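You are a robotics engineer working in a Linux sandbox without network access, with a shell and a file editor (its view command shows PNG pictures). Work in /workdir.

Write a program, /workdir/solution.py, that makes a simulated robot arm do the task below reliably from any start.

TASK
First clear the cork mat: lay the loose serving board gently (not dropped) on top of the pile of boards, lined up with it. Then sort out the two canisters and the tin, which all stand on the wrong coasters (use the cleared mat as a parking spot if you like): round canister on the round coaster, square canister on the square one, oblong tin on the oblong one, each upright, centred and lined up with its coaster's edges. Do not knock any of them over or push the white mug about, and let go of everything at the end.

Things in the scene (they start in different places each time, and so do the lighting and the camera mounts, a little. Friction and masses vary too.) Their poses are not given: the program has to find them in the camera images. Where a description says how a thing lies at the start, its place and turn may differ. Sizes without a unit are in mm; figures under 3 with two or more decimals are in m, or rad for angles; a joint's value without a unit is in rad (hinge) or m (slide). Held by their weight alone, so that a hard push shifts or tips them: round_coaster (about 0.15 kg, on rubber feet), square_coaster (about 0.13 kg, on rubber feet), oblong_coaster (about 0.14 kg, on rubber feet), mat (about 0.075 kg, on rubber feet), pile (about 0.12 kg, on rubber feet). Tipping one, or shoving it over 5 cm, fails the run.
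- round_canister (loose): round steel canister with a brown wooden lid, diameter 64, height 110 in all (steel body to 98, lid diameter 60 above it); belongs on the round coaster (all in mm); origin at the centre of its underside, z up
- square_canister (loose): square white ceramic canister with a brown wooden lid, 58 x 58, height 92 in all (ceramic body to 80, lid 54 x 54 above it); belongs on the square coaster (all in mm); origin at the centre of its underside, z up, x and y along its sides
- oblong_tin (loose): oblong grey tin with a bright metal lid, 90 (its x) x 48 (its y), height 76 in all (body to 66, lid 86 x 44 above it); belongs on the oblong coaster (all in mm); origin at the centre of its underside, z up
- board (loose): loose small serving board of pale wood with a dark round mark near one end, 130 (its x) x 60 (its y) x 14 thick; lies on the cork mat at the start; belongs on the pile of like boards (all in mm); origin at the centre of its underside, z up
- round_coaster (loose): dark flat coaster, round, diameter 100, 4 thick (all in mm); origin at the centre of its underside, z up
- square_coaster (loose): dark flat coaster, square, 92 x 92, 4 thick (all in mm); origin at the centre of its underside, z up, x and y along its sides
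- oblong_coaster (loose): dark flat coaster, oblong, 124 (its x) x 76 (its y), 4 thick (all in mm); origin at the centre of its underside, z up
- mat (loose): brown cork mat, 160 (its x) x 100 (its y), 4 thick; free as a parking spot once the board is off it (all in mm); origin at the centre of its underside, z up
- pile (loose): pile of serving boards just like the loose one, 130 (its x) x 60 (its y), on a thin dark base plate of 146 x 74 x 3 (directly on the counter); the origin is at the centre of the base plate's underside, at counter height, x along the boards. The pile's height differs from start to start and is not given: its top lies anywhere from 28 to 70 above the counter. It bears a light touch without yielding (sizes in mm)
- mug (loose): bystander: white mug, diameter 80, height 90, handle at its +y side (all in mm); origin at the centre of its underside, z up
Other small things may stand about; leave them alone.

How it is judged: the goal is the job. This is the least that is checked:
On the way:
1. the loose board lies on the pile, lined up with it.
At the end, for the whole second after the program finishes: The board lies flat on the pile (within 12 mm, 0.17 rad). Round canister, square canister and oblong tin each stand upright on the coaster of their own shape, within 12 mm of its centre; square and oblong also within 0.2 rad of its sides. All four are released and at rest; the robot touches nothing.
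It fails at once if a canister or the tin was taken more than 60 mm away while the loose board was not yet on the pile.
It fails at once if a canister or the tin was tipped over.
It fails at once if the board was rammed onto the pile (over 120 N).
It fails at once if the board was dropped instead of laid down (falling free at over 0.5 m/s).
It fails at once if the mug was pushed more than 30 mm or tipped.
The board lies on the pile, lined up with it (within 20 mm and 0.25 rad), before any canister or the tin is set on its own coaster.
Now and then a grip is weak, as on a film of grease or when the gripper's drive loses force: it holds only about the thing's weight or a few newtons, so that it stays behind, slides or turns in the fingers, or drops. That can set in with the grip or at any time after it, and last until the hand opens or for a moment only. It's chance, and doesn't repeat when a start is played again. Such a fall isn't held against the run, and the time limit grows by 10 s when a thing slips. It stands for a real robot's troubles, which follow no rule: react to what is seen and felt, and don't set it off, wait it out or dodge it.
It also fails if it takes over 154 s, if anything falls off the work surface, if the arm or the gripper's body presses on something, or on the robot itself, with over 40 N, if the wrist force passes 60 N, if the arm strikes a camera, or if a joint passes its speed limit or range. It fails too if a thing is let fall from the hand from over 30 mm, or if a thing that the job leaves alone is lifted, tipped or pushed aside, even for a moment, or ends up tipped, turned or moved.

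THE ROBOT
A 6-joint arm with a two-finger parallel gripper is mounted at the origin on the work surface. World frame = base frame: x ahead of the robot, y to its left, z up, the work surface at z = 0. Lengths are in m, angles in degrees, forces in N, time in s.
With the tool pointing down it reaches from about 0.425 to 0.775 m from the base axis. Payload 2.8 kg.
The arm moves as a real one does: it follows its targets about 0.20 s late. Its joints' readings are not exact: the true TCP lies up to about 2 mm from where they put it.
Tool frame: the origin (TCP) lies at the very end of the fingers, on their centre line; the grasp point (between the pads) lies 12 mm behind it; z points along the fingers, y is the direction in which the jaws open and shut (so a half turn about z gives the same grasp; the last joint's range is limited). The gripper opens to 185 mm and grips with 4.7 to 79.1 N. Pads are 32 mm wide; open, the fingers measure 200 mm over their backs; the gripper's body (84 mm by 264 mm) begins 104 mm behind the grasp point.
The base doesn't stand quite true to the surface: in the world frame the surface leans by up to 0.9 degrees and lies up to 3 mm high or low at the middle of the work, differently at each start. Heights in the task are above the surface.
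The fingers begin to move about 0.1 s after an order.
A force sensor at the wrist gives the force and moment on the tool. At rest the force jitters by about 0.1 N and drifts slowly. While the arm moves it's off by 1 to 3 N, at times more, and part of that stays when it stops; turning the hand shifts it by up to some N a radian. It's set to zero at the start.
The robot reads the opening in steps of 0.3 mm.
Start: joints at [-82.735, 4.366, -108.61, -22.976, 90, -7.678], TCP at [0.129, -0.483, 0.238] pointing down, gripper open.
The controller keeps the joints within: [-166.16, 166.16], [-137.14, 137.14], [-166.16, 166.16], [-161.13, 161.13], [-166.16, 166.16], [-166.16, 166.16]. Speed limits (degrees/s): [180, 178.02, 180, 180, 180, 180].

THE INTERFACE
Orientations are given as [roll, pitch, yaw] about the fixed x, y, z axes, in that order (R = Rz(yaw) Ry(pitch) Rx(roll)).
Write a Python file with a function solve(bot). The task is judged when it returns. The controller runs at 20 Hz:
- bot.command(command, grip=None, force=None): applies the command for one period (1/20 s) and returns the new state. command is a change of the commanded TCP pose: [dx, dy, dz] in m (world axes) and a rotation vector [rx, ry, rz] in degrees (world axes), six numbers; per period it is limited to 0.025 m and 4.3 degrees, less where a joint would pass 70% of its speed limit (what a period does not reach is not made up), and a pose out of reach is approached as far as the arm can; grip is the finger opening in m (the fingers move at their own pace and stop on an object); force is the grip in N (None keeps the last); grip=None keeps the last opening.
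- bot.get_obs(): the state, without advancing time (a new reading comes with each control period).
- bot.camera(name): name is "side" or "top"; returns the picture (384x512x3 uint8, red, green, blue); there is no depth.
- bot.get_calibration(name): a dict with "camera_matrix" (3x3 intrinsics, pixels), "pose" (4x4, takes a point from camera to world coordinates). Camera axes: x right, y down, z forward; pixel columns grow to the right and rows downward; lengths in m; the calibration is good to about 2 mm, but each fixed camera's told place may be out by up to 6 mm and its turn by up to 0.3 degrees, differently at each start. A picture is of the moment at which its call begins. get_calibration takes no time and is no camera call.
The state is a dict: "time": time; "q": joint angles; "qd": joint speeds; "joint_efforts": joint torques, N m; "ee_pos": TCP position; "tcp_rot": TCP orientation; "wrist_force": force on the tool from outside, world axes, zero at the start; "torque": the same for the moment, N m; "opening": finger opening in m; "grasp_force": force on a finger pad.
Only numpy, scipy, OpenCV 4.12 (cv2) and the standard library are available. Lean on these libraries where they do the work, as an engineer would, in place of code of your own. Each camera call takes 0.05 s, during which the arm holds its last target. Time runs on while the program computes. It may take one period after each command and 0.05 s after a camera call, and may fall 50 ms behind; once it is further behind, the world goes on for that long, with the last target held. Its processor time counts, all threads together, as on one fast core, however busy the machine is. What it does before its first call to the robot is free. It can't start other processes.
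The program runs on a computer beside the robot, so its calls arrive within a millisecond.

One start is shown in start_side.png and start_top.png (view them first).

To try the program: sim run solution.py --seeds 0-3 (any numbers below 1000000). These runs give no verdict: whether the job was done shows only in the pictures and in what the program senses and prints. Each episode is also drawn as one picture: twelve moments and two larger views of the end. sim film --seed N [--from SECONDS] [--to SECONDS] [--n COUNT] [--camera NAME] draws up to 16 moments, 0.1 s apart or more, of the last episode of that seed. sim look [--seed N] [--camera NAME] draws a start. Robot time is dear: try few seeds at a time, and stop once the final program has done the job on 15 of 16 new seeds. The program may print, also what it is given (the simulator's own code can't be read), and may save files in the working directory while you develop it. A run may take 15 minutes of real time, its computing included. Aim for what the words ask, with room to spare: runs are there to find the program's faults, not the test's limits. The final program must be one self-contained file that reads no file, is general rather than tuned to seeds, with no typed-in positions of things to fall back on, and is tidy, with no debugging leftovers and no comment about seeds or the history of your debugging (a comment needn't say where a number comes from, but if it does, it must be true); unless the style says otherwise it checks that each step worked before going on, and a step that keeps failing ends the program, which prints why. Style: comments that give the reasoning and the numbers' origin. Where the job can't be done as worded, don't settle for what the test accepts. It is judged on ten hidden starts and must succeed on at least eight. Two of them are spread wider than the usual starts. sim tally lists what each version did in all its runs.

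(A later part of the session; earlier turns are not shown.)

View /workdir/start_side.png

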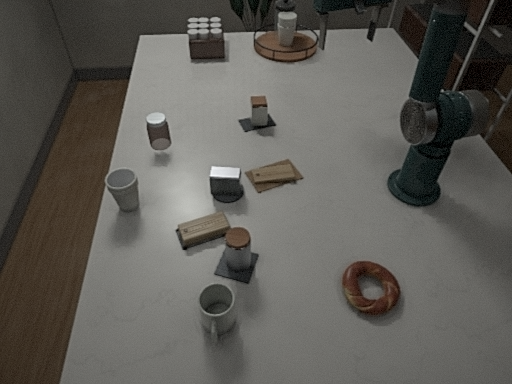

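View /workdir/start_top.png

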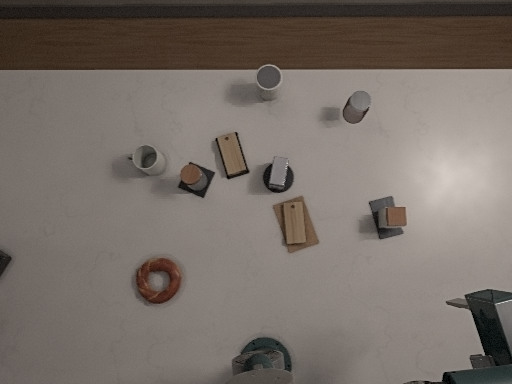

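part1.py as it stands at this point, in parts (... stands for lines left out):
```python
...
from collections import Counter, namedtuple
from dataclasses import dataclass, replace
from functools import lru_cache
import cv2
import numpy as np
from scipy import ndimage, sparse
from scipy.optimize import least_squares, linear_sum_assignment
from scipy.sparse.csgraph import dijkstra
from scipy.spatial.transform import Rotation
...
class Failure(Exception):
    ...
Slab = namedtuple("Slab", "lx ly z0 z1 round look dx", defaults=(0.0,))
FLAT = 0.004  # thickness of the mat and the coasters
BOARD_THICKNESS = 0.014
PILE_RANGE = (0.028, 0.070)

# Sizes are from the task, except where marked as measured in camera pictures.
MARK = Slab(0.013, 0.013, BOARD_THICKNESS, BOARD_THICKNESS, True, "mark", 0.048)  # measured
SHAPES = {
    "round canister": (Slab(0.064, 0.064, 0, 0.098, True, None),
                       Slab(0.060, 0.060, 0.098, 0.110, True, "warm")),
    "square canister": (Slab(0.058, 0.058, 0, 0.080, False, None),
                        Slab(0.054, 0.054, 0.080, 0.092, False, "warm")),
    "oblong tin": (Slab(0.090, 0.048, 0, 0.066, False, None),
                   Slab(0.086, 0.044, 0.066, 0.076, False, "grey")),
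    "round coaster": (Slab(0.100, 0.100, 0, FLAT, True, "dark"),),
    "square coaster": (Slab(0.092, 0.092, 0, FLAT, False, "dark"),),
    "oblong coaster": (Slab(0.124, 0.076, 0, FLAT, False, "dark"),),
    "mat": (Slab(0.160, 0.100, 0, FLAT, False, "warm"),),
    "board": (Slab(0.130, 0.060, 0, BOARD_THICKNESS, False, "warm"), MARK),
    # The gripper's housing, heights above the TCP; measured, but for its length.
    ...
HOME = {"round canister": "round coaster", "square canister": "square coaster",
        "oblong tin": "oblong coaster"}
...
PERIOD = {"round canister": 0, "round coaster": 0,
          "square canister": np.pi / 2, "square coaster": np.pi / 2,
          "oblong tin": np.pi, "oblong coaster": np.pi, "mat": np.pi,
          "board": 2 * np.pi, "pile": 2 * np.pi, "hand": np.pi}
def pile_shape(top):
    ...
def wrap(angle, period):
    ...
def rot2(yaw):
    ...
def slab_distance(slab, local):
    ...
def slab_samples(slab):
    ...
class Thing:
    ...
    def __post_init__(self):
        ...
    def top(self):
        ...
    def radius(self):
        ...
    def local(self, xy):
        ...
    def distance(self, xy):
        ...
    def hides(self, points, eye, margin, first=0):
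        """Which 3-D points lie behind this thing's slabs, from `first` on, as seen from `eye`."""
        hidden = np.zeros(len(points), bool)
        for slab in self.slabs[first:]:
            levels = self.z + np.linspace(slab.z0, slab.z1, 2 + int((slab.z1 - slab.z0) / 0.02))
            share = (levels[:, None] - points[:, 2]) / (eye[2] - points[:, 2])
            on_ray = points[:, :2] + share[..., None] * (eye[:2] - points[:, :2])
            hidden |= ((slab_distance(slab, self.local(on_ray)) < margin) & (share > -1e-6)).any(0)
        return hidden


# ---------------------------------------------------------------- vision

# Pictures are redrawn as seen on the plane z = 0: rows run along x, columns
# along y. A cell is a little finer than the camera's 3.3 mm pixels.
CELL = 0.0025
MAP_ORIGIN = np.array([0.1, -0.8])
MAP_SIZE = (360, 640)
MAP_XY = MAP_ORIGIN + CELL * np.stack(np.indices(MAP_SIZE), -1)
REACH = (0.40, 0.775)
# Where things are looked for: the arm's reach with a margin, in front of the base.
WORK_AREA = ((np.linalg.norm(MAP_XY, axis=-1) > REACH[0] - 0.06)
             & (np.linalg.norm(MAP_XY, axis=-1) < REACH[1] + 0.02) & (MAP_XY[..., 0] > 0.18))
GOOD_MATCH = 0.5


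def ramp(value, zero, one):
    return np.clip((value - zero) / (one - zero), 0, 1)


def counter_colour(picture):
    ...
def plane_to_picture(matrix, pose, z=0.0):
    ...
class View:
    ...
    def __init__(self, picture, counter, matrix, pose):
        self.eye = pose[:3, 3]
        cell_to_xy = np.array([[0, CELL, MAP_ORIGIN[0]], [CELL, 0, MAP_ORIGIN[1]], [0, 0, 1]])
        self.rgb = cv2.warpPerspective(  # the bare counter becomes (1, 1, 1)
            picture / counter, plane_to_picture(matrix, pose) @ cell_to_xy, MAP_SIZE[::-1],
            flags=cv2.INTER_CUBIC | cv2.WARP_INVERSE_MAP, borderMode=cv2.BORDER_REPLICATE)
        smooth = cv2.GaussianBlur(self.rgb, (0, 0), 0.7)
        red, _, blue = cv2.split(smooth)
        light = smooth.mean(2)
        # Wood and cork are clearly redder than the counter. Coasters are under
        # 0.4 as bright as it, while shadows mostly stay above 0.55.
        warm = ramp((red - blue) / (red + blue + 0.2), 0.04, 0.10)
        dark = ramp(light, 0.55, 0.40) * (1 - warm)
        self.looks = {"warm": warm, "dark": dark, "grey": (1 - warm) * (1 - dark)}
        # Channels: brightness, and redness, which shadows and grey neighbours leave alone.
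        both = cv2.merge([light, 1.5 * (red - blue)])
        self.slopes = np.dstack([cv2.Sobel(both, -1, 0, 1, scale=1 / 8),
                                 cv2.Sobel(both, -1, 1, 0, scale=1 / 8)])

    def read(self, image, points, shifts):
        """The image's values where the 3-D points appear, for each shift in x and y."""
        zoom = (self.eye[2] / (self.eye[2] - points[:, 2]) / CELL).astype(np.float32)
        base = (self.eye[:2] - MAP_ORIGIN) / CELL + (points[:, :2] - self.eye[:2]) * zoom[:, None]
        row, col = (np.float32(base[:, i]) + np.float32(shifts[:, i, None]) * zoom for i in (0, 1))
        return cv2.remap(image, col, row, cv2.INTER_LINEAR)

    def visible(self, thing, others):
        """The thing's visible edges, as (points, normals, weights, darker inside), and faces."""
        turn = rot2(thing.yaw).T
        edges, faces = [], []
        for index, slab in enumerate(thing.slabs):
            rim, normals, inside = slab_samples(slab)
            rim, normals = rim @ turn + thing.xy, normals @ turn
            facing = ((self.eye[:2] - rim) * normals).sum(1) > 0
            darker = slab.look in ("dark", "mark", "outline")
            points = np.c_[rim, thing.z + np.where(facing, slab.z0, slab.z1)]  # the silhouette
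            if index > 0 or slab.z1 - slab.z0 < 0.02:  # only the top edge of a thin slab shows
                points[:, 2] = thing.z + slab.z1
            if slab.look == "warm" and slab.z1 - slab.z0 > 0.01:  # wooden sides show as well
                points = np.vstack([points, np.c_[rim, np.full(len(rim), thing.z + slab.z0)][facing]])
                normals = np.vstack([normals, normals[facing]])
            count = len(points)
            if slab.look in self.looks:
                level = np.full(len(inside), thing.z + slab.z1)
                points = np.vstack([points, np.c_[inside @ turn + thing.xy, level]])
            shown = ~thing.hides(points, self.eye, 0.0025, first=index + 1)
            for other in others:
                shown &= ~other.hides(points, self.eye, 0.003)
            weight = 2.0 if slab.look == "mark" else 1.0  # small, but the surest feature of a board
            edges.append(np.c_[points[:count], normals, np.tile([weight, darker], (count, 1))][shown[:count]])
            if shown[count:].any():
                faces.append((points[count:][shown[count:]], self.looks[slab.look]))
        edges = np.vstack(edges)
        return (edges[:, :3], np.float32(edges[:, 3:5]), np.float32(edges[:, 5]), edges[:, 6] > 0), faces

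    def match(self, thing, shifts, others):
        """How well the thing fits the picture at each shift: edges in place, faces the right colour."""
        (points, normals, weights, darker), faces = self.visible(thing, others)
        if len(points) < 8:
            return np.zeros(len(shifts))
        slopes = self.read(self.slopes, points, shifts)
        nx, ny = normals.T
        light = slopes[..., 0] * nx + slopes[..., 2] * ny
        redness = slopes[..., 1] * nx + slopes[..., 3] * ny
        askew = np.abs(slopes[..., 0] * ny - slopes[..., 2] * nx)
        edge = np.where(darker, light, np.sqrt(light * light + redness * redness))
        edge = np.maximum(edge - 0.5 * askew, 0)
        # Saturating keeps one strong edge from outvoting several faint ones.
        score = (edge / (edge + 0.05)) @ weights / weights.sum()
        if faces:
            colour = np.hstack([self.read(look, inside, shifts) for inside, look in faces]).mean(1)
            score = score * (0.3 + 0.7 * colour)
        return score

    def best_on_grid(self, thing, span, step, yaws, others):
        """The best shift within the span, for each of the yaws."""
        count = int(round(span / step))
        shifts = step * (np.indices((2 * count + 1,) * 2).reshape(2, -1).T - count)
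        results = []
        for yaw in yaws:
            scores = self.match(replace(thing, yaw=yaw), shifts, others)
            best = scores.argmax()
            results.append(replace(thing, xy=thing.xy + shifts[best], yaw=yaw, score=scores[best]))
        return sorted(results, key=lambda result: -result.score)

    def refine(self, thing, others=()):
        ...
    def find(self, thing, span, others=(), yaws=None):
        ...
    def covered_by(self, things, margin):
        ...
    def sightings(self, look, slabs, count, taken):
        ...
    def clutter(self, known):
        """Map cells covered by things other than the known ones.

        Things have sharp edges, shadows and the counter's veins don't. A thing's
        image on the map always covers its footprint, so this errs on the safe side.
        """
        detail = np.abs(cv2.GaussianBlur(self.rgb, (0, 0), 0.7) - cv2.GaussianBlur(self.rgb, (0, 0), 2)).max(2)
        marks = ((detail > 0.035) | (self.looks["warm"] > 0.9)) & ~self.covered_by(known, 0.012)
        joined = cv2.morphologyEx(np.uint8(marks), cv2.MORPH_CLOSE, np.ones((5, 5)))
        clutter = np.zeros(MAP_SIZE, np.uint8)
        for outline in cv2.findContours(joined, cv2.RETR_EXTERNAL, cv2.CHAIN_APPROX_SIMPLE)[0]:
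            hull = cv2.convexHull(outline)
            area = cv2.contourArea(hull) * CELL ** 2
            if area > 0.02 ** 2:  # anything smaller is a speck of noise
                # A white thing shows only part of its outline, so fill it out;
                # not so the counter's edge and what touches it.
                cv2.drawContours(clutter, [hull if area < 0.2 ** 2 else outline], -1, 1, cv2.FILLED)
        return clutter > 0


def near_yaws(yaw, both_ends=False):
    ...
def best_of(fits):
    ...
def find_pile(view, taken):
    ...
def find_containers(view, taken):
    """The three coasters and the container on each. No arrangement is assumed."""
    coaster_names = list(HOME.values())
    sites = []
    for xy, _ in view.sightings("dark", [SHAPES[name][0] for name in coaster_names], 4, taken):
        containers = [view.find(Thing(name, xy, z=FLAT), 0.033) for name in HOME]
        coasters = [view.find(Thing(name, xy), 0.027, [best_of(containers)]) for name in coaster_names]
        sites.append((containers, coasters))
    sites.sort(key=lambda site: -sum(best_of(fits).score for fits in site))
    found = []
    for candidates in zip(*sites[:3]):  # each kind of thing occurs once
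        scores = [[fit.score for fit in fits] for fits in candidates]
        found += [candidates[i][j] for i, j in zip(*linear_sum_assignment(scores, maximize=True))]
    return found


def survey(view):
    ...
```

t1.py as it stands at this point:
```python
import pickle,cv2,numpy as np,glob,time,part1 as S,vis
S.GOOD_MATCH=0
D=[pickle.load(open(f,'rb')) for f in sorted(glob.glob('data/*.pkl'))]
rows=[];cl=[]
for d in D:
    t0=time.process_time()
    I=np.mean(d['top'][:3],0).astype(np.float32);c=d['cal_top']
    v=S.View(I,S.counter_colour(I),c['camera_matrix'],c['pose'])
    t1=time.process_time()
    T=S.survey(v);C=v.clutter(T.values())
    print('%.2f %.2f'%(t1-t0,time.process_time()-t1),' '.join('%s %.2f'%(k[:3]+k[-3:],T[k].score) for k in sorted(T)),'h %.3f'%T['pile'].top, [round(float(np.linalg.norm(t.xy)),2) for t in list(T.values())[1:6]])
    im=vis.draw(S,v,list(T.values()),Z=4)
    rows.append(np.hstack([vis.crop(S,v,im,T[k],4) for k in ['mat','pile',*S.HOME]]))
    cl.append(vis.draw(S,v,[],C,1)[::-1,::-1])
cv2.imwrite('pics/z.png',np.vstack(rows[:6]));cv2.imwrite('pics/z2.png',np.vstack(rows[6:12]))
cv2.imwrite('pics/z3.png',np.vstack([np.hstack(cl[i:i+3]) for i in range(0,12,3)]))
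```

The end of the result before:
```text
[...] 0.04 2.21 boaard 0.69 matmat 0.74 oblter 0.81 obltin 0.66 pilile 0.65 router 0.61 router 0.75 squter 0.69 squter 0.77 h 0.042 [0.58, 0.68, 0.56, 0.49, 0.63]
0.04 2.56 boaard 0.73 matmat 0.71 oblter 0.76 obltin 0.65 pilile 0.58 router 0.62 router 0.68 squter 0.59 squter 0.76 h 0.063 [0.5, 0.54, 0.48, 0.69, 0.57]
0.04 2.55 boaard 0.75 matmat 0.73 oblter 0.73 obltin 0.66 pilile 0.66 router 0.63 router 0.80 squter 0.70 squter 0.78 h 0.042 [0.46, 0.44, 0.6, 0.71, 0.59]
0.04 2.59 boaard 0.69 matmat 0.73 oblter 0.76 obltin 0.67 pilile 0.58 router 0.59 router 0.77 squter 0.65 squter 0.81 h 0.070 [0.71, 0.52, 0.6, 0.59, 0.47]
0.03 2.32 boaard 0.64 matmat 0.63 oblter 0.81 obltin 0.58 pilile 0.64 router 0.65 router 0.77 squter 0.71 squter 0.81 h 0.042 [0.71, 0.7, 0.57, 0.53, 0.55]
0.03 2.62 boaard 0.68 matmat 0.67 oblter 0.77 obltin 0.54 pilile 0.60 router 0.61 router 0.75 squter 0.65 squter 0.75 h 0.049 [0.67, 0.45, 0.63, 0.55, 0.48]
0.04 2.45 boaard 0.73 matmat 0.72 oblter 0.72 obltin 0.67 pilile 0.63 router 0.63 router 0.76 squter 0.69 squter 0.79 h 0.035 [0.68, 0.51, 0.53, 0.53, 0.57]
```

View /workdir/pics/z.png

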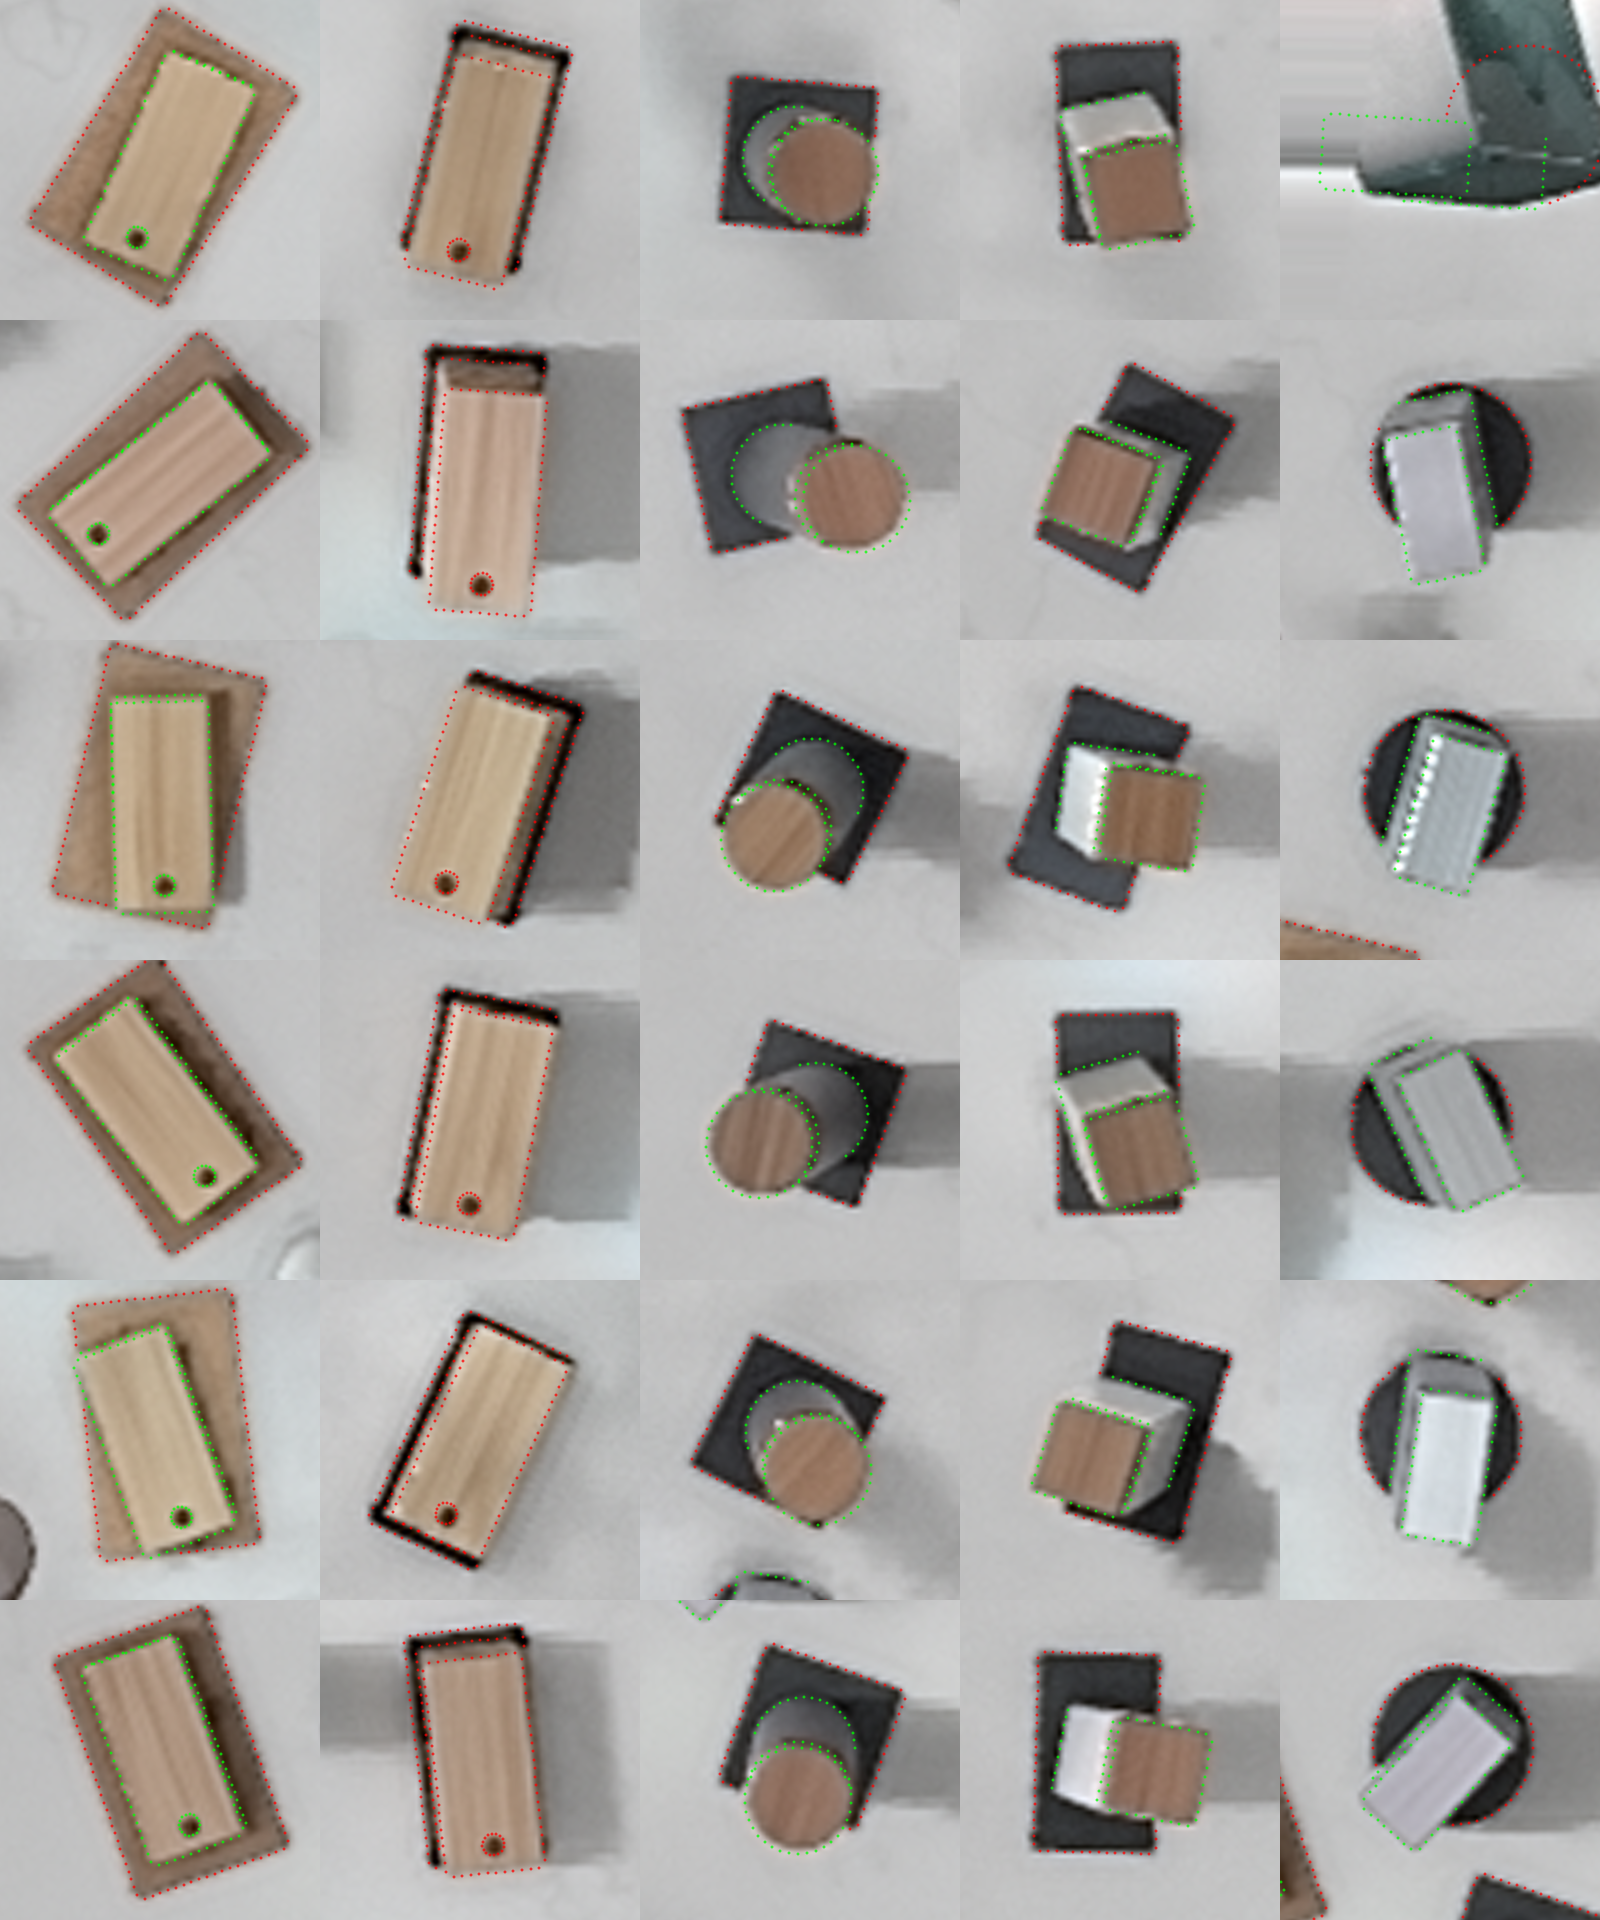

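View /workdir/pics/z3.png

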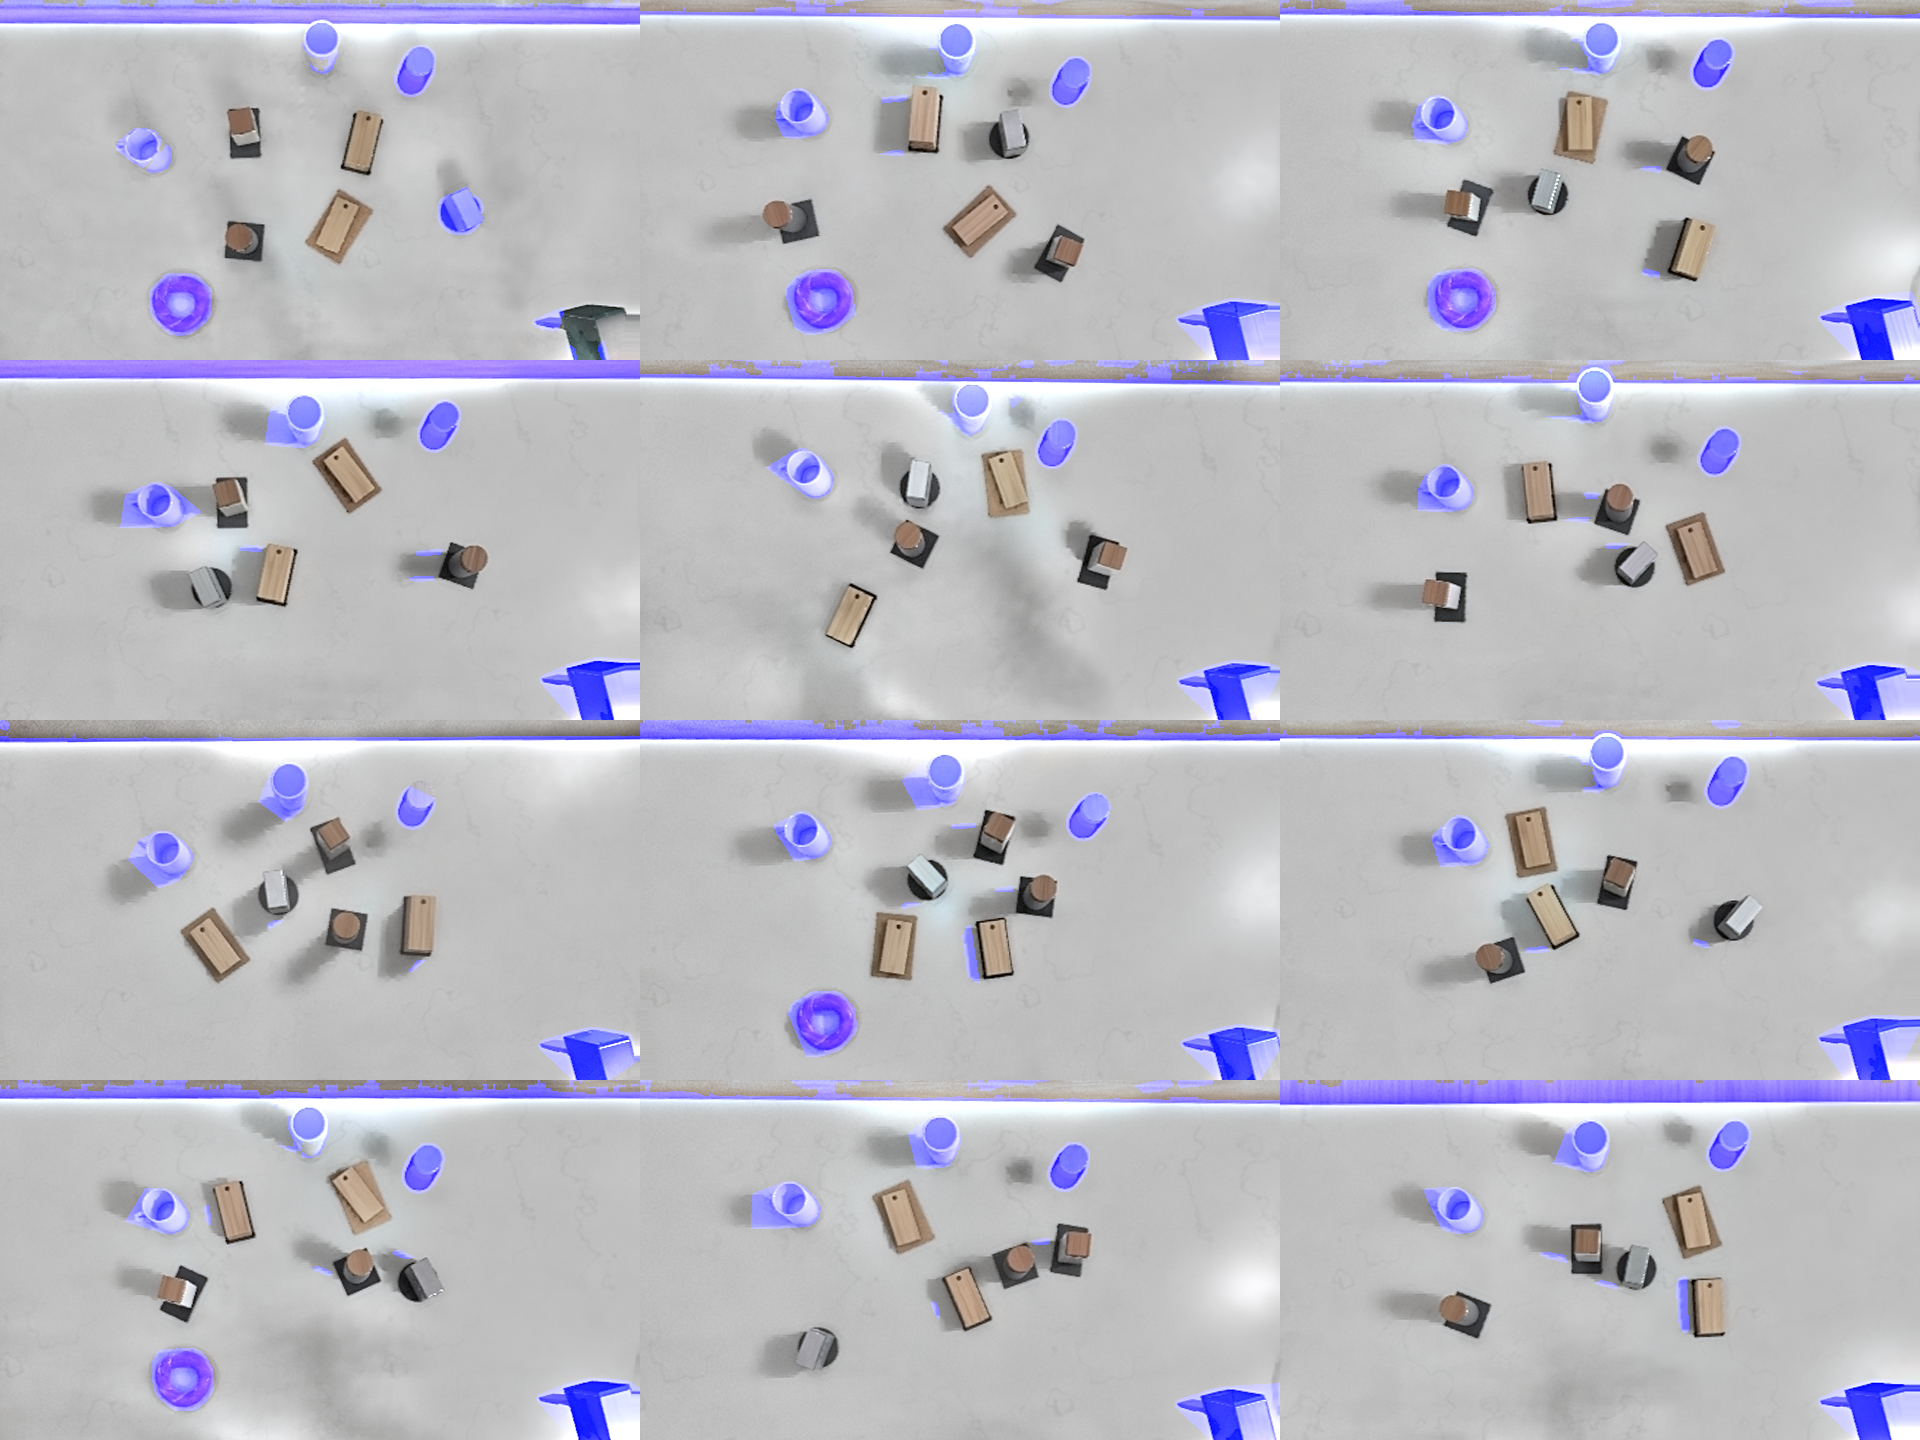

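```bash
cd /workdir; cat > ed.py <<'E'
s=open('part1.py').read()
def R(a,b):
    global s
    assert s.count(a)==1,a
    s=s.replace(a,b)
R('0.110, True, "warm"','0.110, True, "brown"');R('0.092, False, "warm"','0.092, False, "brown"')
R('''# Where things are looked for: the arm's reach with a margin, in front of the base.
WORK_AREA = ((np.linalg.norm(MAP_XY, axis=-1) > REACH[0] - 0.06)
             & (np.linalg.norm(MAP_XY, axis=-1) < REACH[1] + 0.02) & (MAP_XY[..., 0] > 0.18))
''','''# Where things are looked for: the arm's reach with a margin, in the sector ahead
# of the base that the parked arm doesn't hide.
WORK_AREA = ((np.linalg.norm(MAP_XY, axis=-1) > REACH[0] - 0.06)
             & (np.linalg.norm(MAP_XY, axis=-1) < REACH[1] + 0.02)
             & (np.abs(np.arctan2(MAP_XY[..., 1], MAP_XY[..., 0])) < np.radians(60)))
''')
R('{"warm": warm, "dark"','{"warm": warm, "brown": warm, "dark"')
a=s.index('    def visible(');b=s.index('    def best_on_grid')
s=s[:a]+'''    def visible(self, thing, others):
        """The thing's visible edges (points, normals, EDGE_CUES rows) and faces (points, colour map)."""
        turn = rot2(thing.yaw).T
        edges, faces = [], []
        for index, slab in enumerate(thing.slabs):
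            rim, normals, inside = slab_samples(slab)
            rim, normals = rim @ turn + thing.xy, normals @ turn
            facing = ((self.eye[:2] - rim) * normals).sum(1) > 0
            levels = np.full(len(rim), slab.z1)
            if slab.look in (None, "outline"):  # just the silhouette: near sides end at the bottom
                levels[facing] = slab.z0
            elif slab.look == "warm" and slab.z1 - slab.z0 > 0.01:  # both edges of near sides
                rim, normals = np.vstack([rim, rim[facing]]), np.vstack([normals, normals[facing]])
                levels = np.r_[levels, np.full(facing.sum(), slab.z0)]
            count = len(rim)
            points = np.vstack([np.c_[rim, levels],
                                np.c_[inside @ turn + thing.xy, np.full(len(inside), slab.z1)]])
            points[:, 2] += thing.z
            shown = ~thing.hides(points, self.eye, 0.0025, first=index + 1)
            for other in others:
                shown &= ~other.hides(points, self.eye, 0.003)
            cues = np.tile(EDGE_CUES[slab.look], (count, 1))
            edges.append(np.c_[points[:count], normals, cues][shown[:count]])
            if slab.look in self.looks and shown[count:].any():
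                faces.append((points[count:][shown[count:]], self.looks[slab.look]))
        edges = np.vstack(edges)
        return (edges[:, :3], np.float32(edges[:, 3:5]), np.float32(edges[:, 5:])), faces

    def match(self, thing, shifts, others):
        """How well the thing fits the picture at each shift: edges in place, faces the right colour."""
        (points, normals, cues), faces = self.visible(thing, others)
        if len(points) < 8:
            return np.zeros(len(shifts))
        slopes = self.read(self.slopes, points, shifts)
        nx, ny = normals.T
        brighter, darker, redder, weights = cues.T
        light = slopes[..., 0] * nx + slopes[..., 2] * ny
        light = np.maximum(brighter * light, -darker * light)
        redness = redder * (slopes[..., 1] * nx + slopes[..., 3] * ny)
        askew = brighter * np.abs(slopes[..., 0] * ny - slopes[..., 2] * nx)
        edge = np.maximum(np.sqrt(light * light + redness * redness) - 0.5 * askew, 0)
        # Saturating keeps one strong edge from outvoting several faint ones.
        score = (edge / (edge + 0.05)) @ weights / weights.sum()
        if faces:
            colour = np.hstack([self.read(look, inside, shifts) for inside, look in faces]).mean(1)
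            score = score * (0.3 + 0.7 * colour)
        return score

'''+s[b:]
R('GOOD_MATCH = 0.5\n','''GOOD_MATCH = 0.4
# What counts as an edge, by look: gains for (brighter outside, darker outside,
# change of redness), and the edge's weight. Brown lids go mostly by colour as
# highlights sit next to them; the mark is small but a board's surest feature.
EDGE_CUES = {None: (1, 1, 1, 0.5), "warm": (1, 1, 1, 1), "grey": (1, 1, 1, 1),
             "brown": (0.3, 0.3, 1, 1), "dark": (1, 0, 0, 1), "outline": (1, 0, 0, 1),
             "mark": (1, 0, 0, 2)}
''')
R('''        marks = ((detail > 0.035) | (self.looks["warm"] > 0.9)) & ~self.covered_by(known, 0.012)
''','''        taken = self.covered_by(known, 0.012)
        from_taken = ndimage.distance_transform_edt(~taken) * CELL
        marks = ((detail > 0.035) | (self.looks["warm"] > 0.9)) & ~taken
''')
R('''            if area > 0.02 ** 2:  # anything smaller is a speck of noise
''','''            # A shadow's edge is sharp near what casts it: a thin streak beside a known thing.
            streak = (min(cv2.minAreaRect(hull)[1]) * CELL < 0.025
                      and from_taken[outline[:, 0, 1], outline[:, 0, 0]].min() < 0.02)
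            if area > 0.02 ** 2 and not streak:  # anything smaller is a speck of noise
''')
R("for name in coaster_names], 4, taken):","for name in coaster_names], 7, taken):")
R('''        sites.append((containers, coasters))
''','''        sites.append((containers, coasters))
        if sum(min(best_of(fits).score for fits in site) > GOOD_MATCH + 0.1 for site in sites) == 3:
            break
''')
open('part1.py','w').write(s)
E
python3 ed.py; sed -i 's/(p,_,_,_),_/(p,_,_),_/' vis.py; python3 t1.py
cat > t2.py <<'E'
import pickle,cv2,numpy as np,part1 as S,vis
from dataclasses import replace
l,s,c,cs=pickle.load(open('probe.pkl','rb'))
bg=S.counter_colour(np.float32(s[0][1]))
V={i:S.View(np.float32(s[i][1]),bg,c['camera_matrix'],c['pose']) for i in (1,2,3,6,7,8)}
def fit(sl,span=.003,init=None):
    out={}
    for i,v in V.items():
        o=s[i][0];t=S.Thing('hand',o['ee_pos'][:2],np.radians(o['tcp_rot'][2]),o['ee_pos'][2],(sl,))
        out[i]=v.find(t if init is None else init[i].__class__(**{**init[i].__dict__,'slabs':(sl,)}),span,yaws=[t.yaw])
    return out
sl=S.SHAPES['hand'][0];f=fit(sl,.018)
for it in range(2):
  for k in('lx','z1','z0','ly'):
    vals=getattr(sl,k)+np.arange(-4,5)*(.002 if k[0]=='z' else .001)
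    sc=[np.mean([t.score for t in fit(sl._replace(**{k:x}),.003,f).values()]) for x in vals]
    print(k,vals.round(3),np.round(sc,3))
    if k!='ly': sl=sl._replace(**{k:vals[np.argmax(sc)]})
f=fit(sl,.018);ims=[]
for i,t in f.items():
    o=s[i][0];print(i,o['ee_pos'].round(2),((t.xy-o['ee_pos'][:2])*1e3).round(1),round(np.degrees(t.yaw)-o['tcp_rot'][2],1),t.score)
    im=vis.draw(S,V[i],[t],Z=3);q=V[i].eye[:2]+(t.xy-V[i].eye[:2])*1.45;r,cc=(q-S.MAP_ORIGIN)/S.CELL*3
    ims.append(cv2.getRectSubPix(im,(560,560),(cc,r)))
cv2.imwrite('pics/z3.png',np.vstack([np.hstack(ims[:3]),np.hstack(ims[3:])]))
E
python3 t2.py
```

View /workdir/pics/z2.png

View /workdir/pics/z3.png

```text
0.18 2.88 boaard 0.69 matmat 0.70 oblter 0.79 obltin 0.51 pilile 0.63 router 0.57 router 0.70 squter 0.58 squter 0.78 h 0.056 [0.44, 0.64, 0.69, 0.44, 0.58]
0.08 2.19 boaard 0.73 matmat 0.71 oblter 0.77 obltin 0.60 pilile 0.59 router 0.54 router 0.76 squter 0.60 squter 0.79 h 0.070 [0.45, 0.7, 0.44, 0.67, 0.61]
0.04 2.28 boaard 0.68 matmat 0.66 oblter 0.77 obltin 0.66 pilile 0.62 router 0.56 router 0.75 squter 0.65 squter 0.80 h 0.063 [0.69, 0.44, 0.58, 0.53, 0.64]
0.04 2.11 boaard 0.72 matmat 0.73 oblter 0.76 obltin 0.60 pilile 0.67 router 0.53 router 0.76 squter 0.52 squter 0.80 h 0.049 [0.71, 0.47, 0.5, 0.6, 0.67]
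0.03 2.13 boaard 0.65 matmat 0.67 oblter 0.81 obltin 0.68 pilile 0.66 router 0.58 router 0.80 squter 0.60 squter 0.80 h 0.028 [0.71, 0.45, 0.68, 0.61, 0.55]
0.04 2.15 boaard 0.69 matmat 0.74 oblter 0.81 obltin 0.65 pilile 0.65 router 0.54 router 0.75 squter 0.61 squter 0.79 h 0.042 [0.58, 0.68, 0.55, 0.49, 0.63]
0.03 1.83 boaard 0.73 matmat 0.71 oblter 0.76 obltin 0.64 pilile 0.58 router 0.53 router 0.68 squter 0.52 squter 0.75 h 0.063 [0.5, 0.54, 0.57, 0.69, 0.48]
0.03 1.82 boaard 0.75 matmat 0.73 oblter 0.69 obltin 0.67 pilile 0.66 router 0.55 router 0.80 squter 0.55 squter 0.78 h 0.042 [0.46, 0.44, 0.6, 0.59, 0.71]
0.03 1.82 boaard 0.69 matmat 0.73 oblter 0.76 obltin 0.68 pilile 0.58 router 0.56 router 0.76 squter 0.53 squter 0.80 h 0.070 [0.71, 0.52, 0.6, 0.47, 0.59]
0.04 1.98 boaard 0.64 matmat 0.63 oblter 0.81 obltin 0.58 pilile 0.64 router 0.58 router 0.77 squter 0.64 squter 0.81 h 0.042 [0.71, 0.7, 0.57, 0.53, 0.55]
0.03 1.96 boaard 0.68 matmat 0.67 oblter 0.77 obltin 0.52 pilile 0.60 router 0.54 router 0.73 squter 0.58 squter 0.72 h 0.049 [0.67, 0.45, 0.63, 0.55, 0.48]
0.05 2.04 boaard 0.73 matmat 0.72 oblter 0.72 obltin 0.66 pilile 0.63 router 0.59 router 0.76 squter 0.58 squter 0.79 h 0.035 [0.68, 0.51, 0.53, 0.53, 0.57]
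lx [0.046 0.047 0.048 0.049 0.05  0.051 0.052 0.053 0.054] [0.387 0.393 0.403 0.431 0.469 0.501 0.519 0.53  0.53 ]
z1 [0.214 0.216 0.218 0.22  0.222 0.224 0.226 0.228 0.23 ] [0.436 0.465 0.494 0.516 0.53  0.538 0.54  0.538 0.53 ]
z0 [0.125 0.127 0.129 0.131 0.133 0.135 0.137 0.139 0.141] [0.521 0.529 0.536 0.539 0.54  0.539 0.538 0.534 0.527]
ly [0.26  0.261 0.262 0.263 0.264 0.265 0.266 0.267 0.268] [0.505 0.517 0.53  0.536 0.54  0.541 0.539 0.536 0.531]
lx [0.049 0.05  0.051 0.052 0.053 0.054 0.055 0.056 0.057] [0.493 0.517 0.533 0.539 0.54  0.532 0.515 0.491 0.452]
z1 [0.218 0.22  0.222 0.224 0.226 0.228 0.23  0.232 0.234] [0.494 0.516 0.53  0.538 0.54  0.538 0.53  0.516 0.499]
z0 [0.125 0.127 0.129 0.131 0.133 0.135 0.137 0.139 0.141] [0.521 0.529 0.536 0.539 0.54  0.539 0.538 0.534 0.527]
ly [0.26  0.261 0.262 0.263 0.264 0.265 0.266 0.267 0.268] [0.505 0.517 0.53  0.536 0.54  0.541 0.539 0.536 0.531]
1 [ 0.45 -0.3   0.2 ] [ 2.  -3.7] 0.0 0.5519956
2 [ 0.55 -0.    0.2 ] [ 2.2 -1.5] 0.0 0.5802492
3 [ 0.55 -0.    0.2 ] [ 2.8 -0.5] 0.0 0.40952295
6 [0.5 0.3 0.2] [0.2 2. ] 0.0 0.57417566
7 [ 0.36 -0.    0.2 ] [ 1.  -1.8] 0.0 0.61461306
8 [ 0.35 -0.35  0.02] [ 2.  -5.2] 0.0 0.5076004
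```

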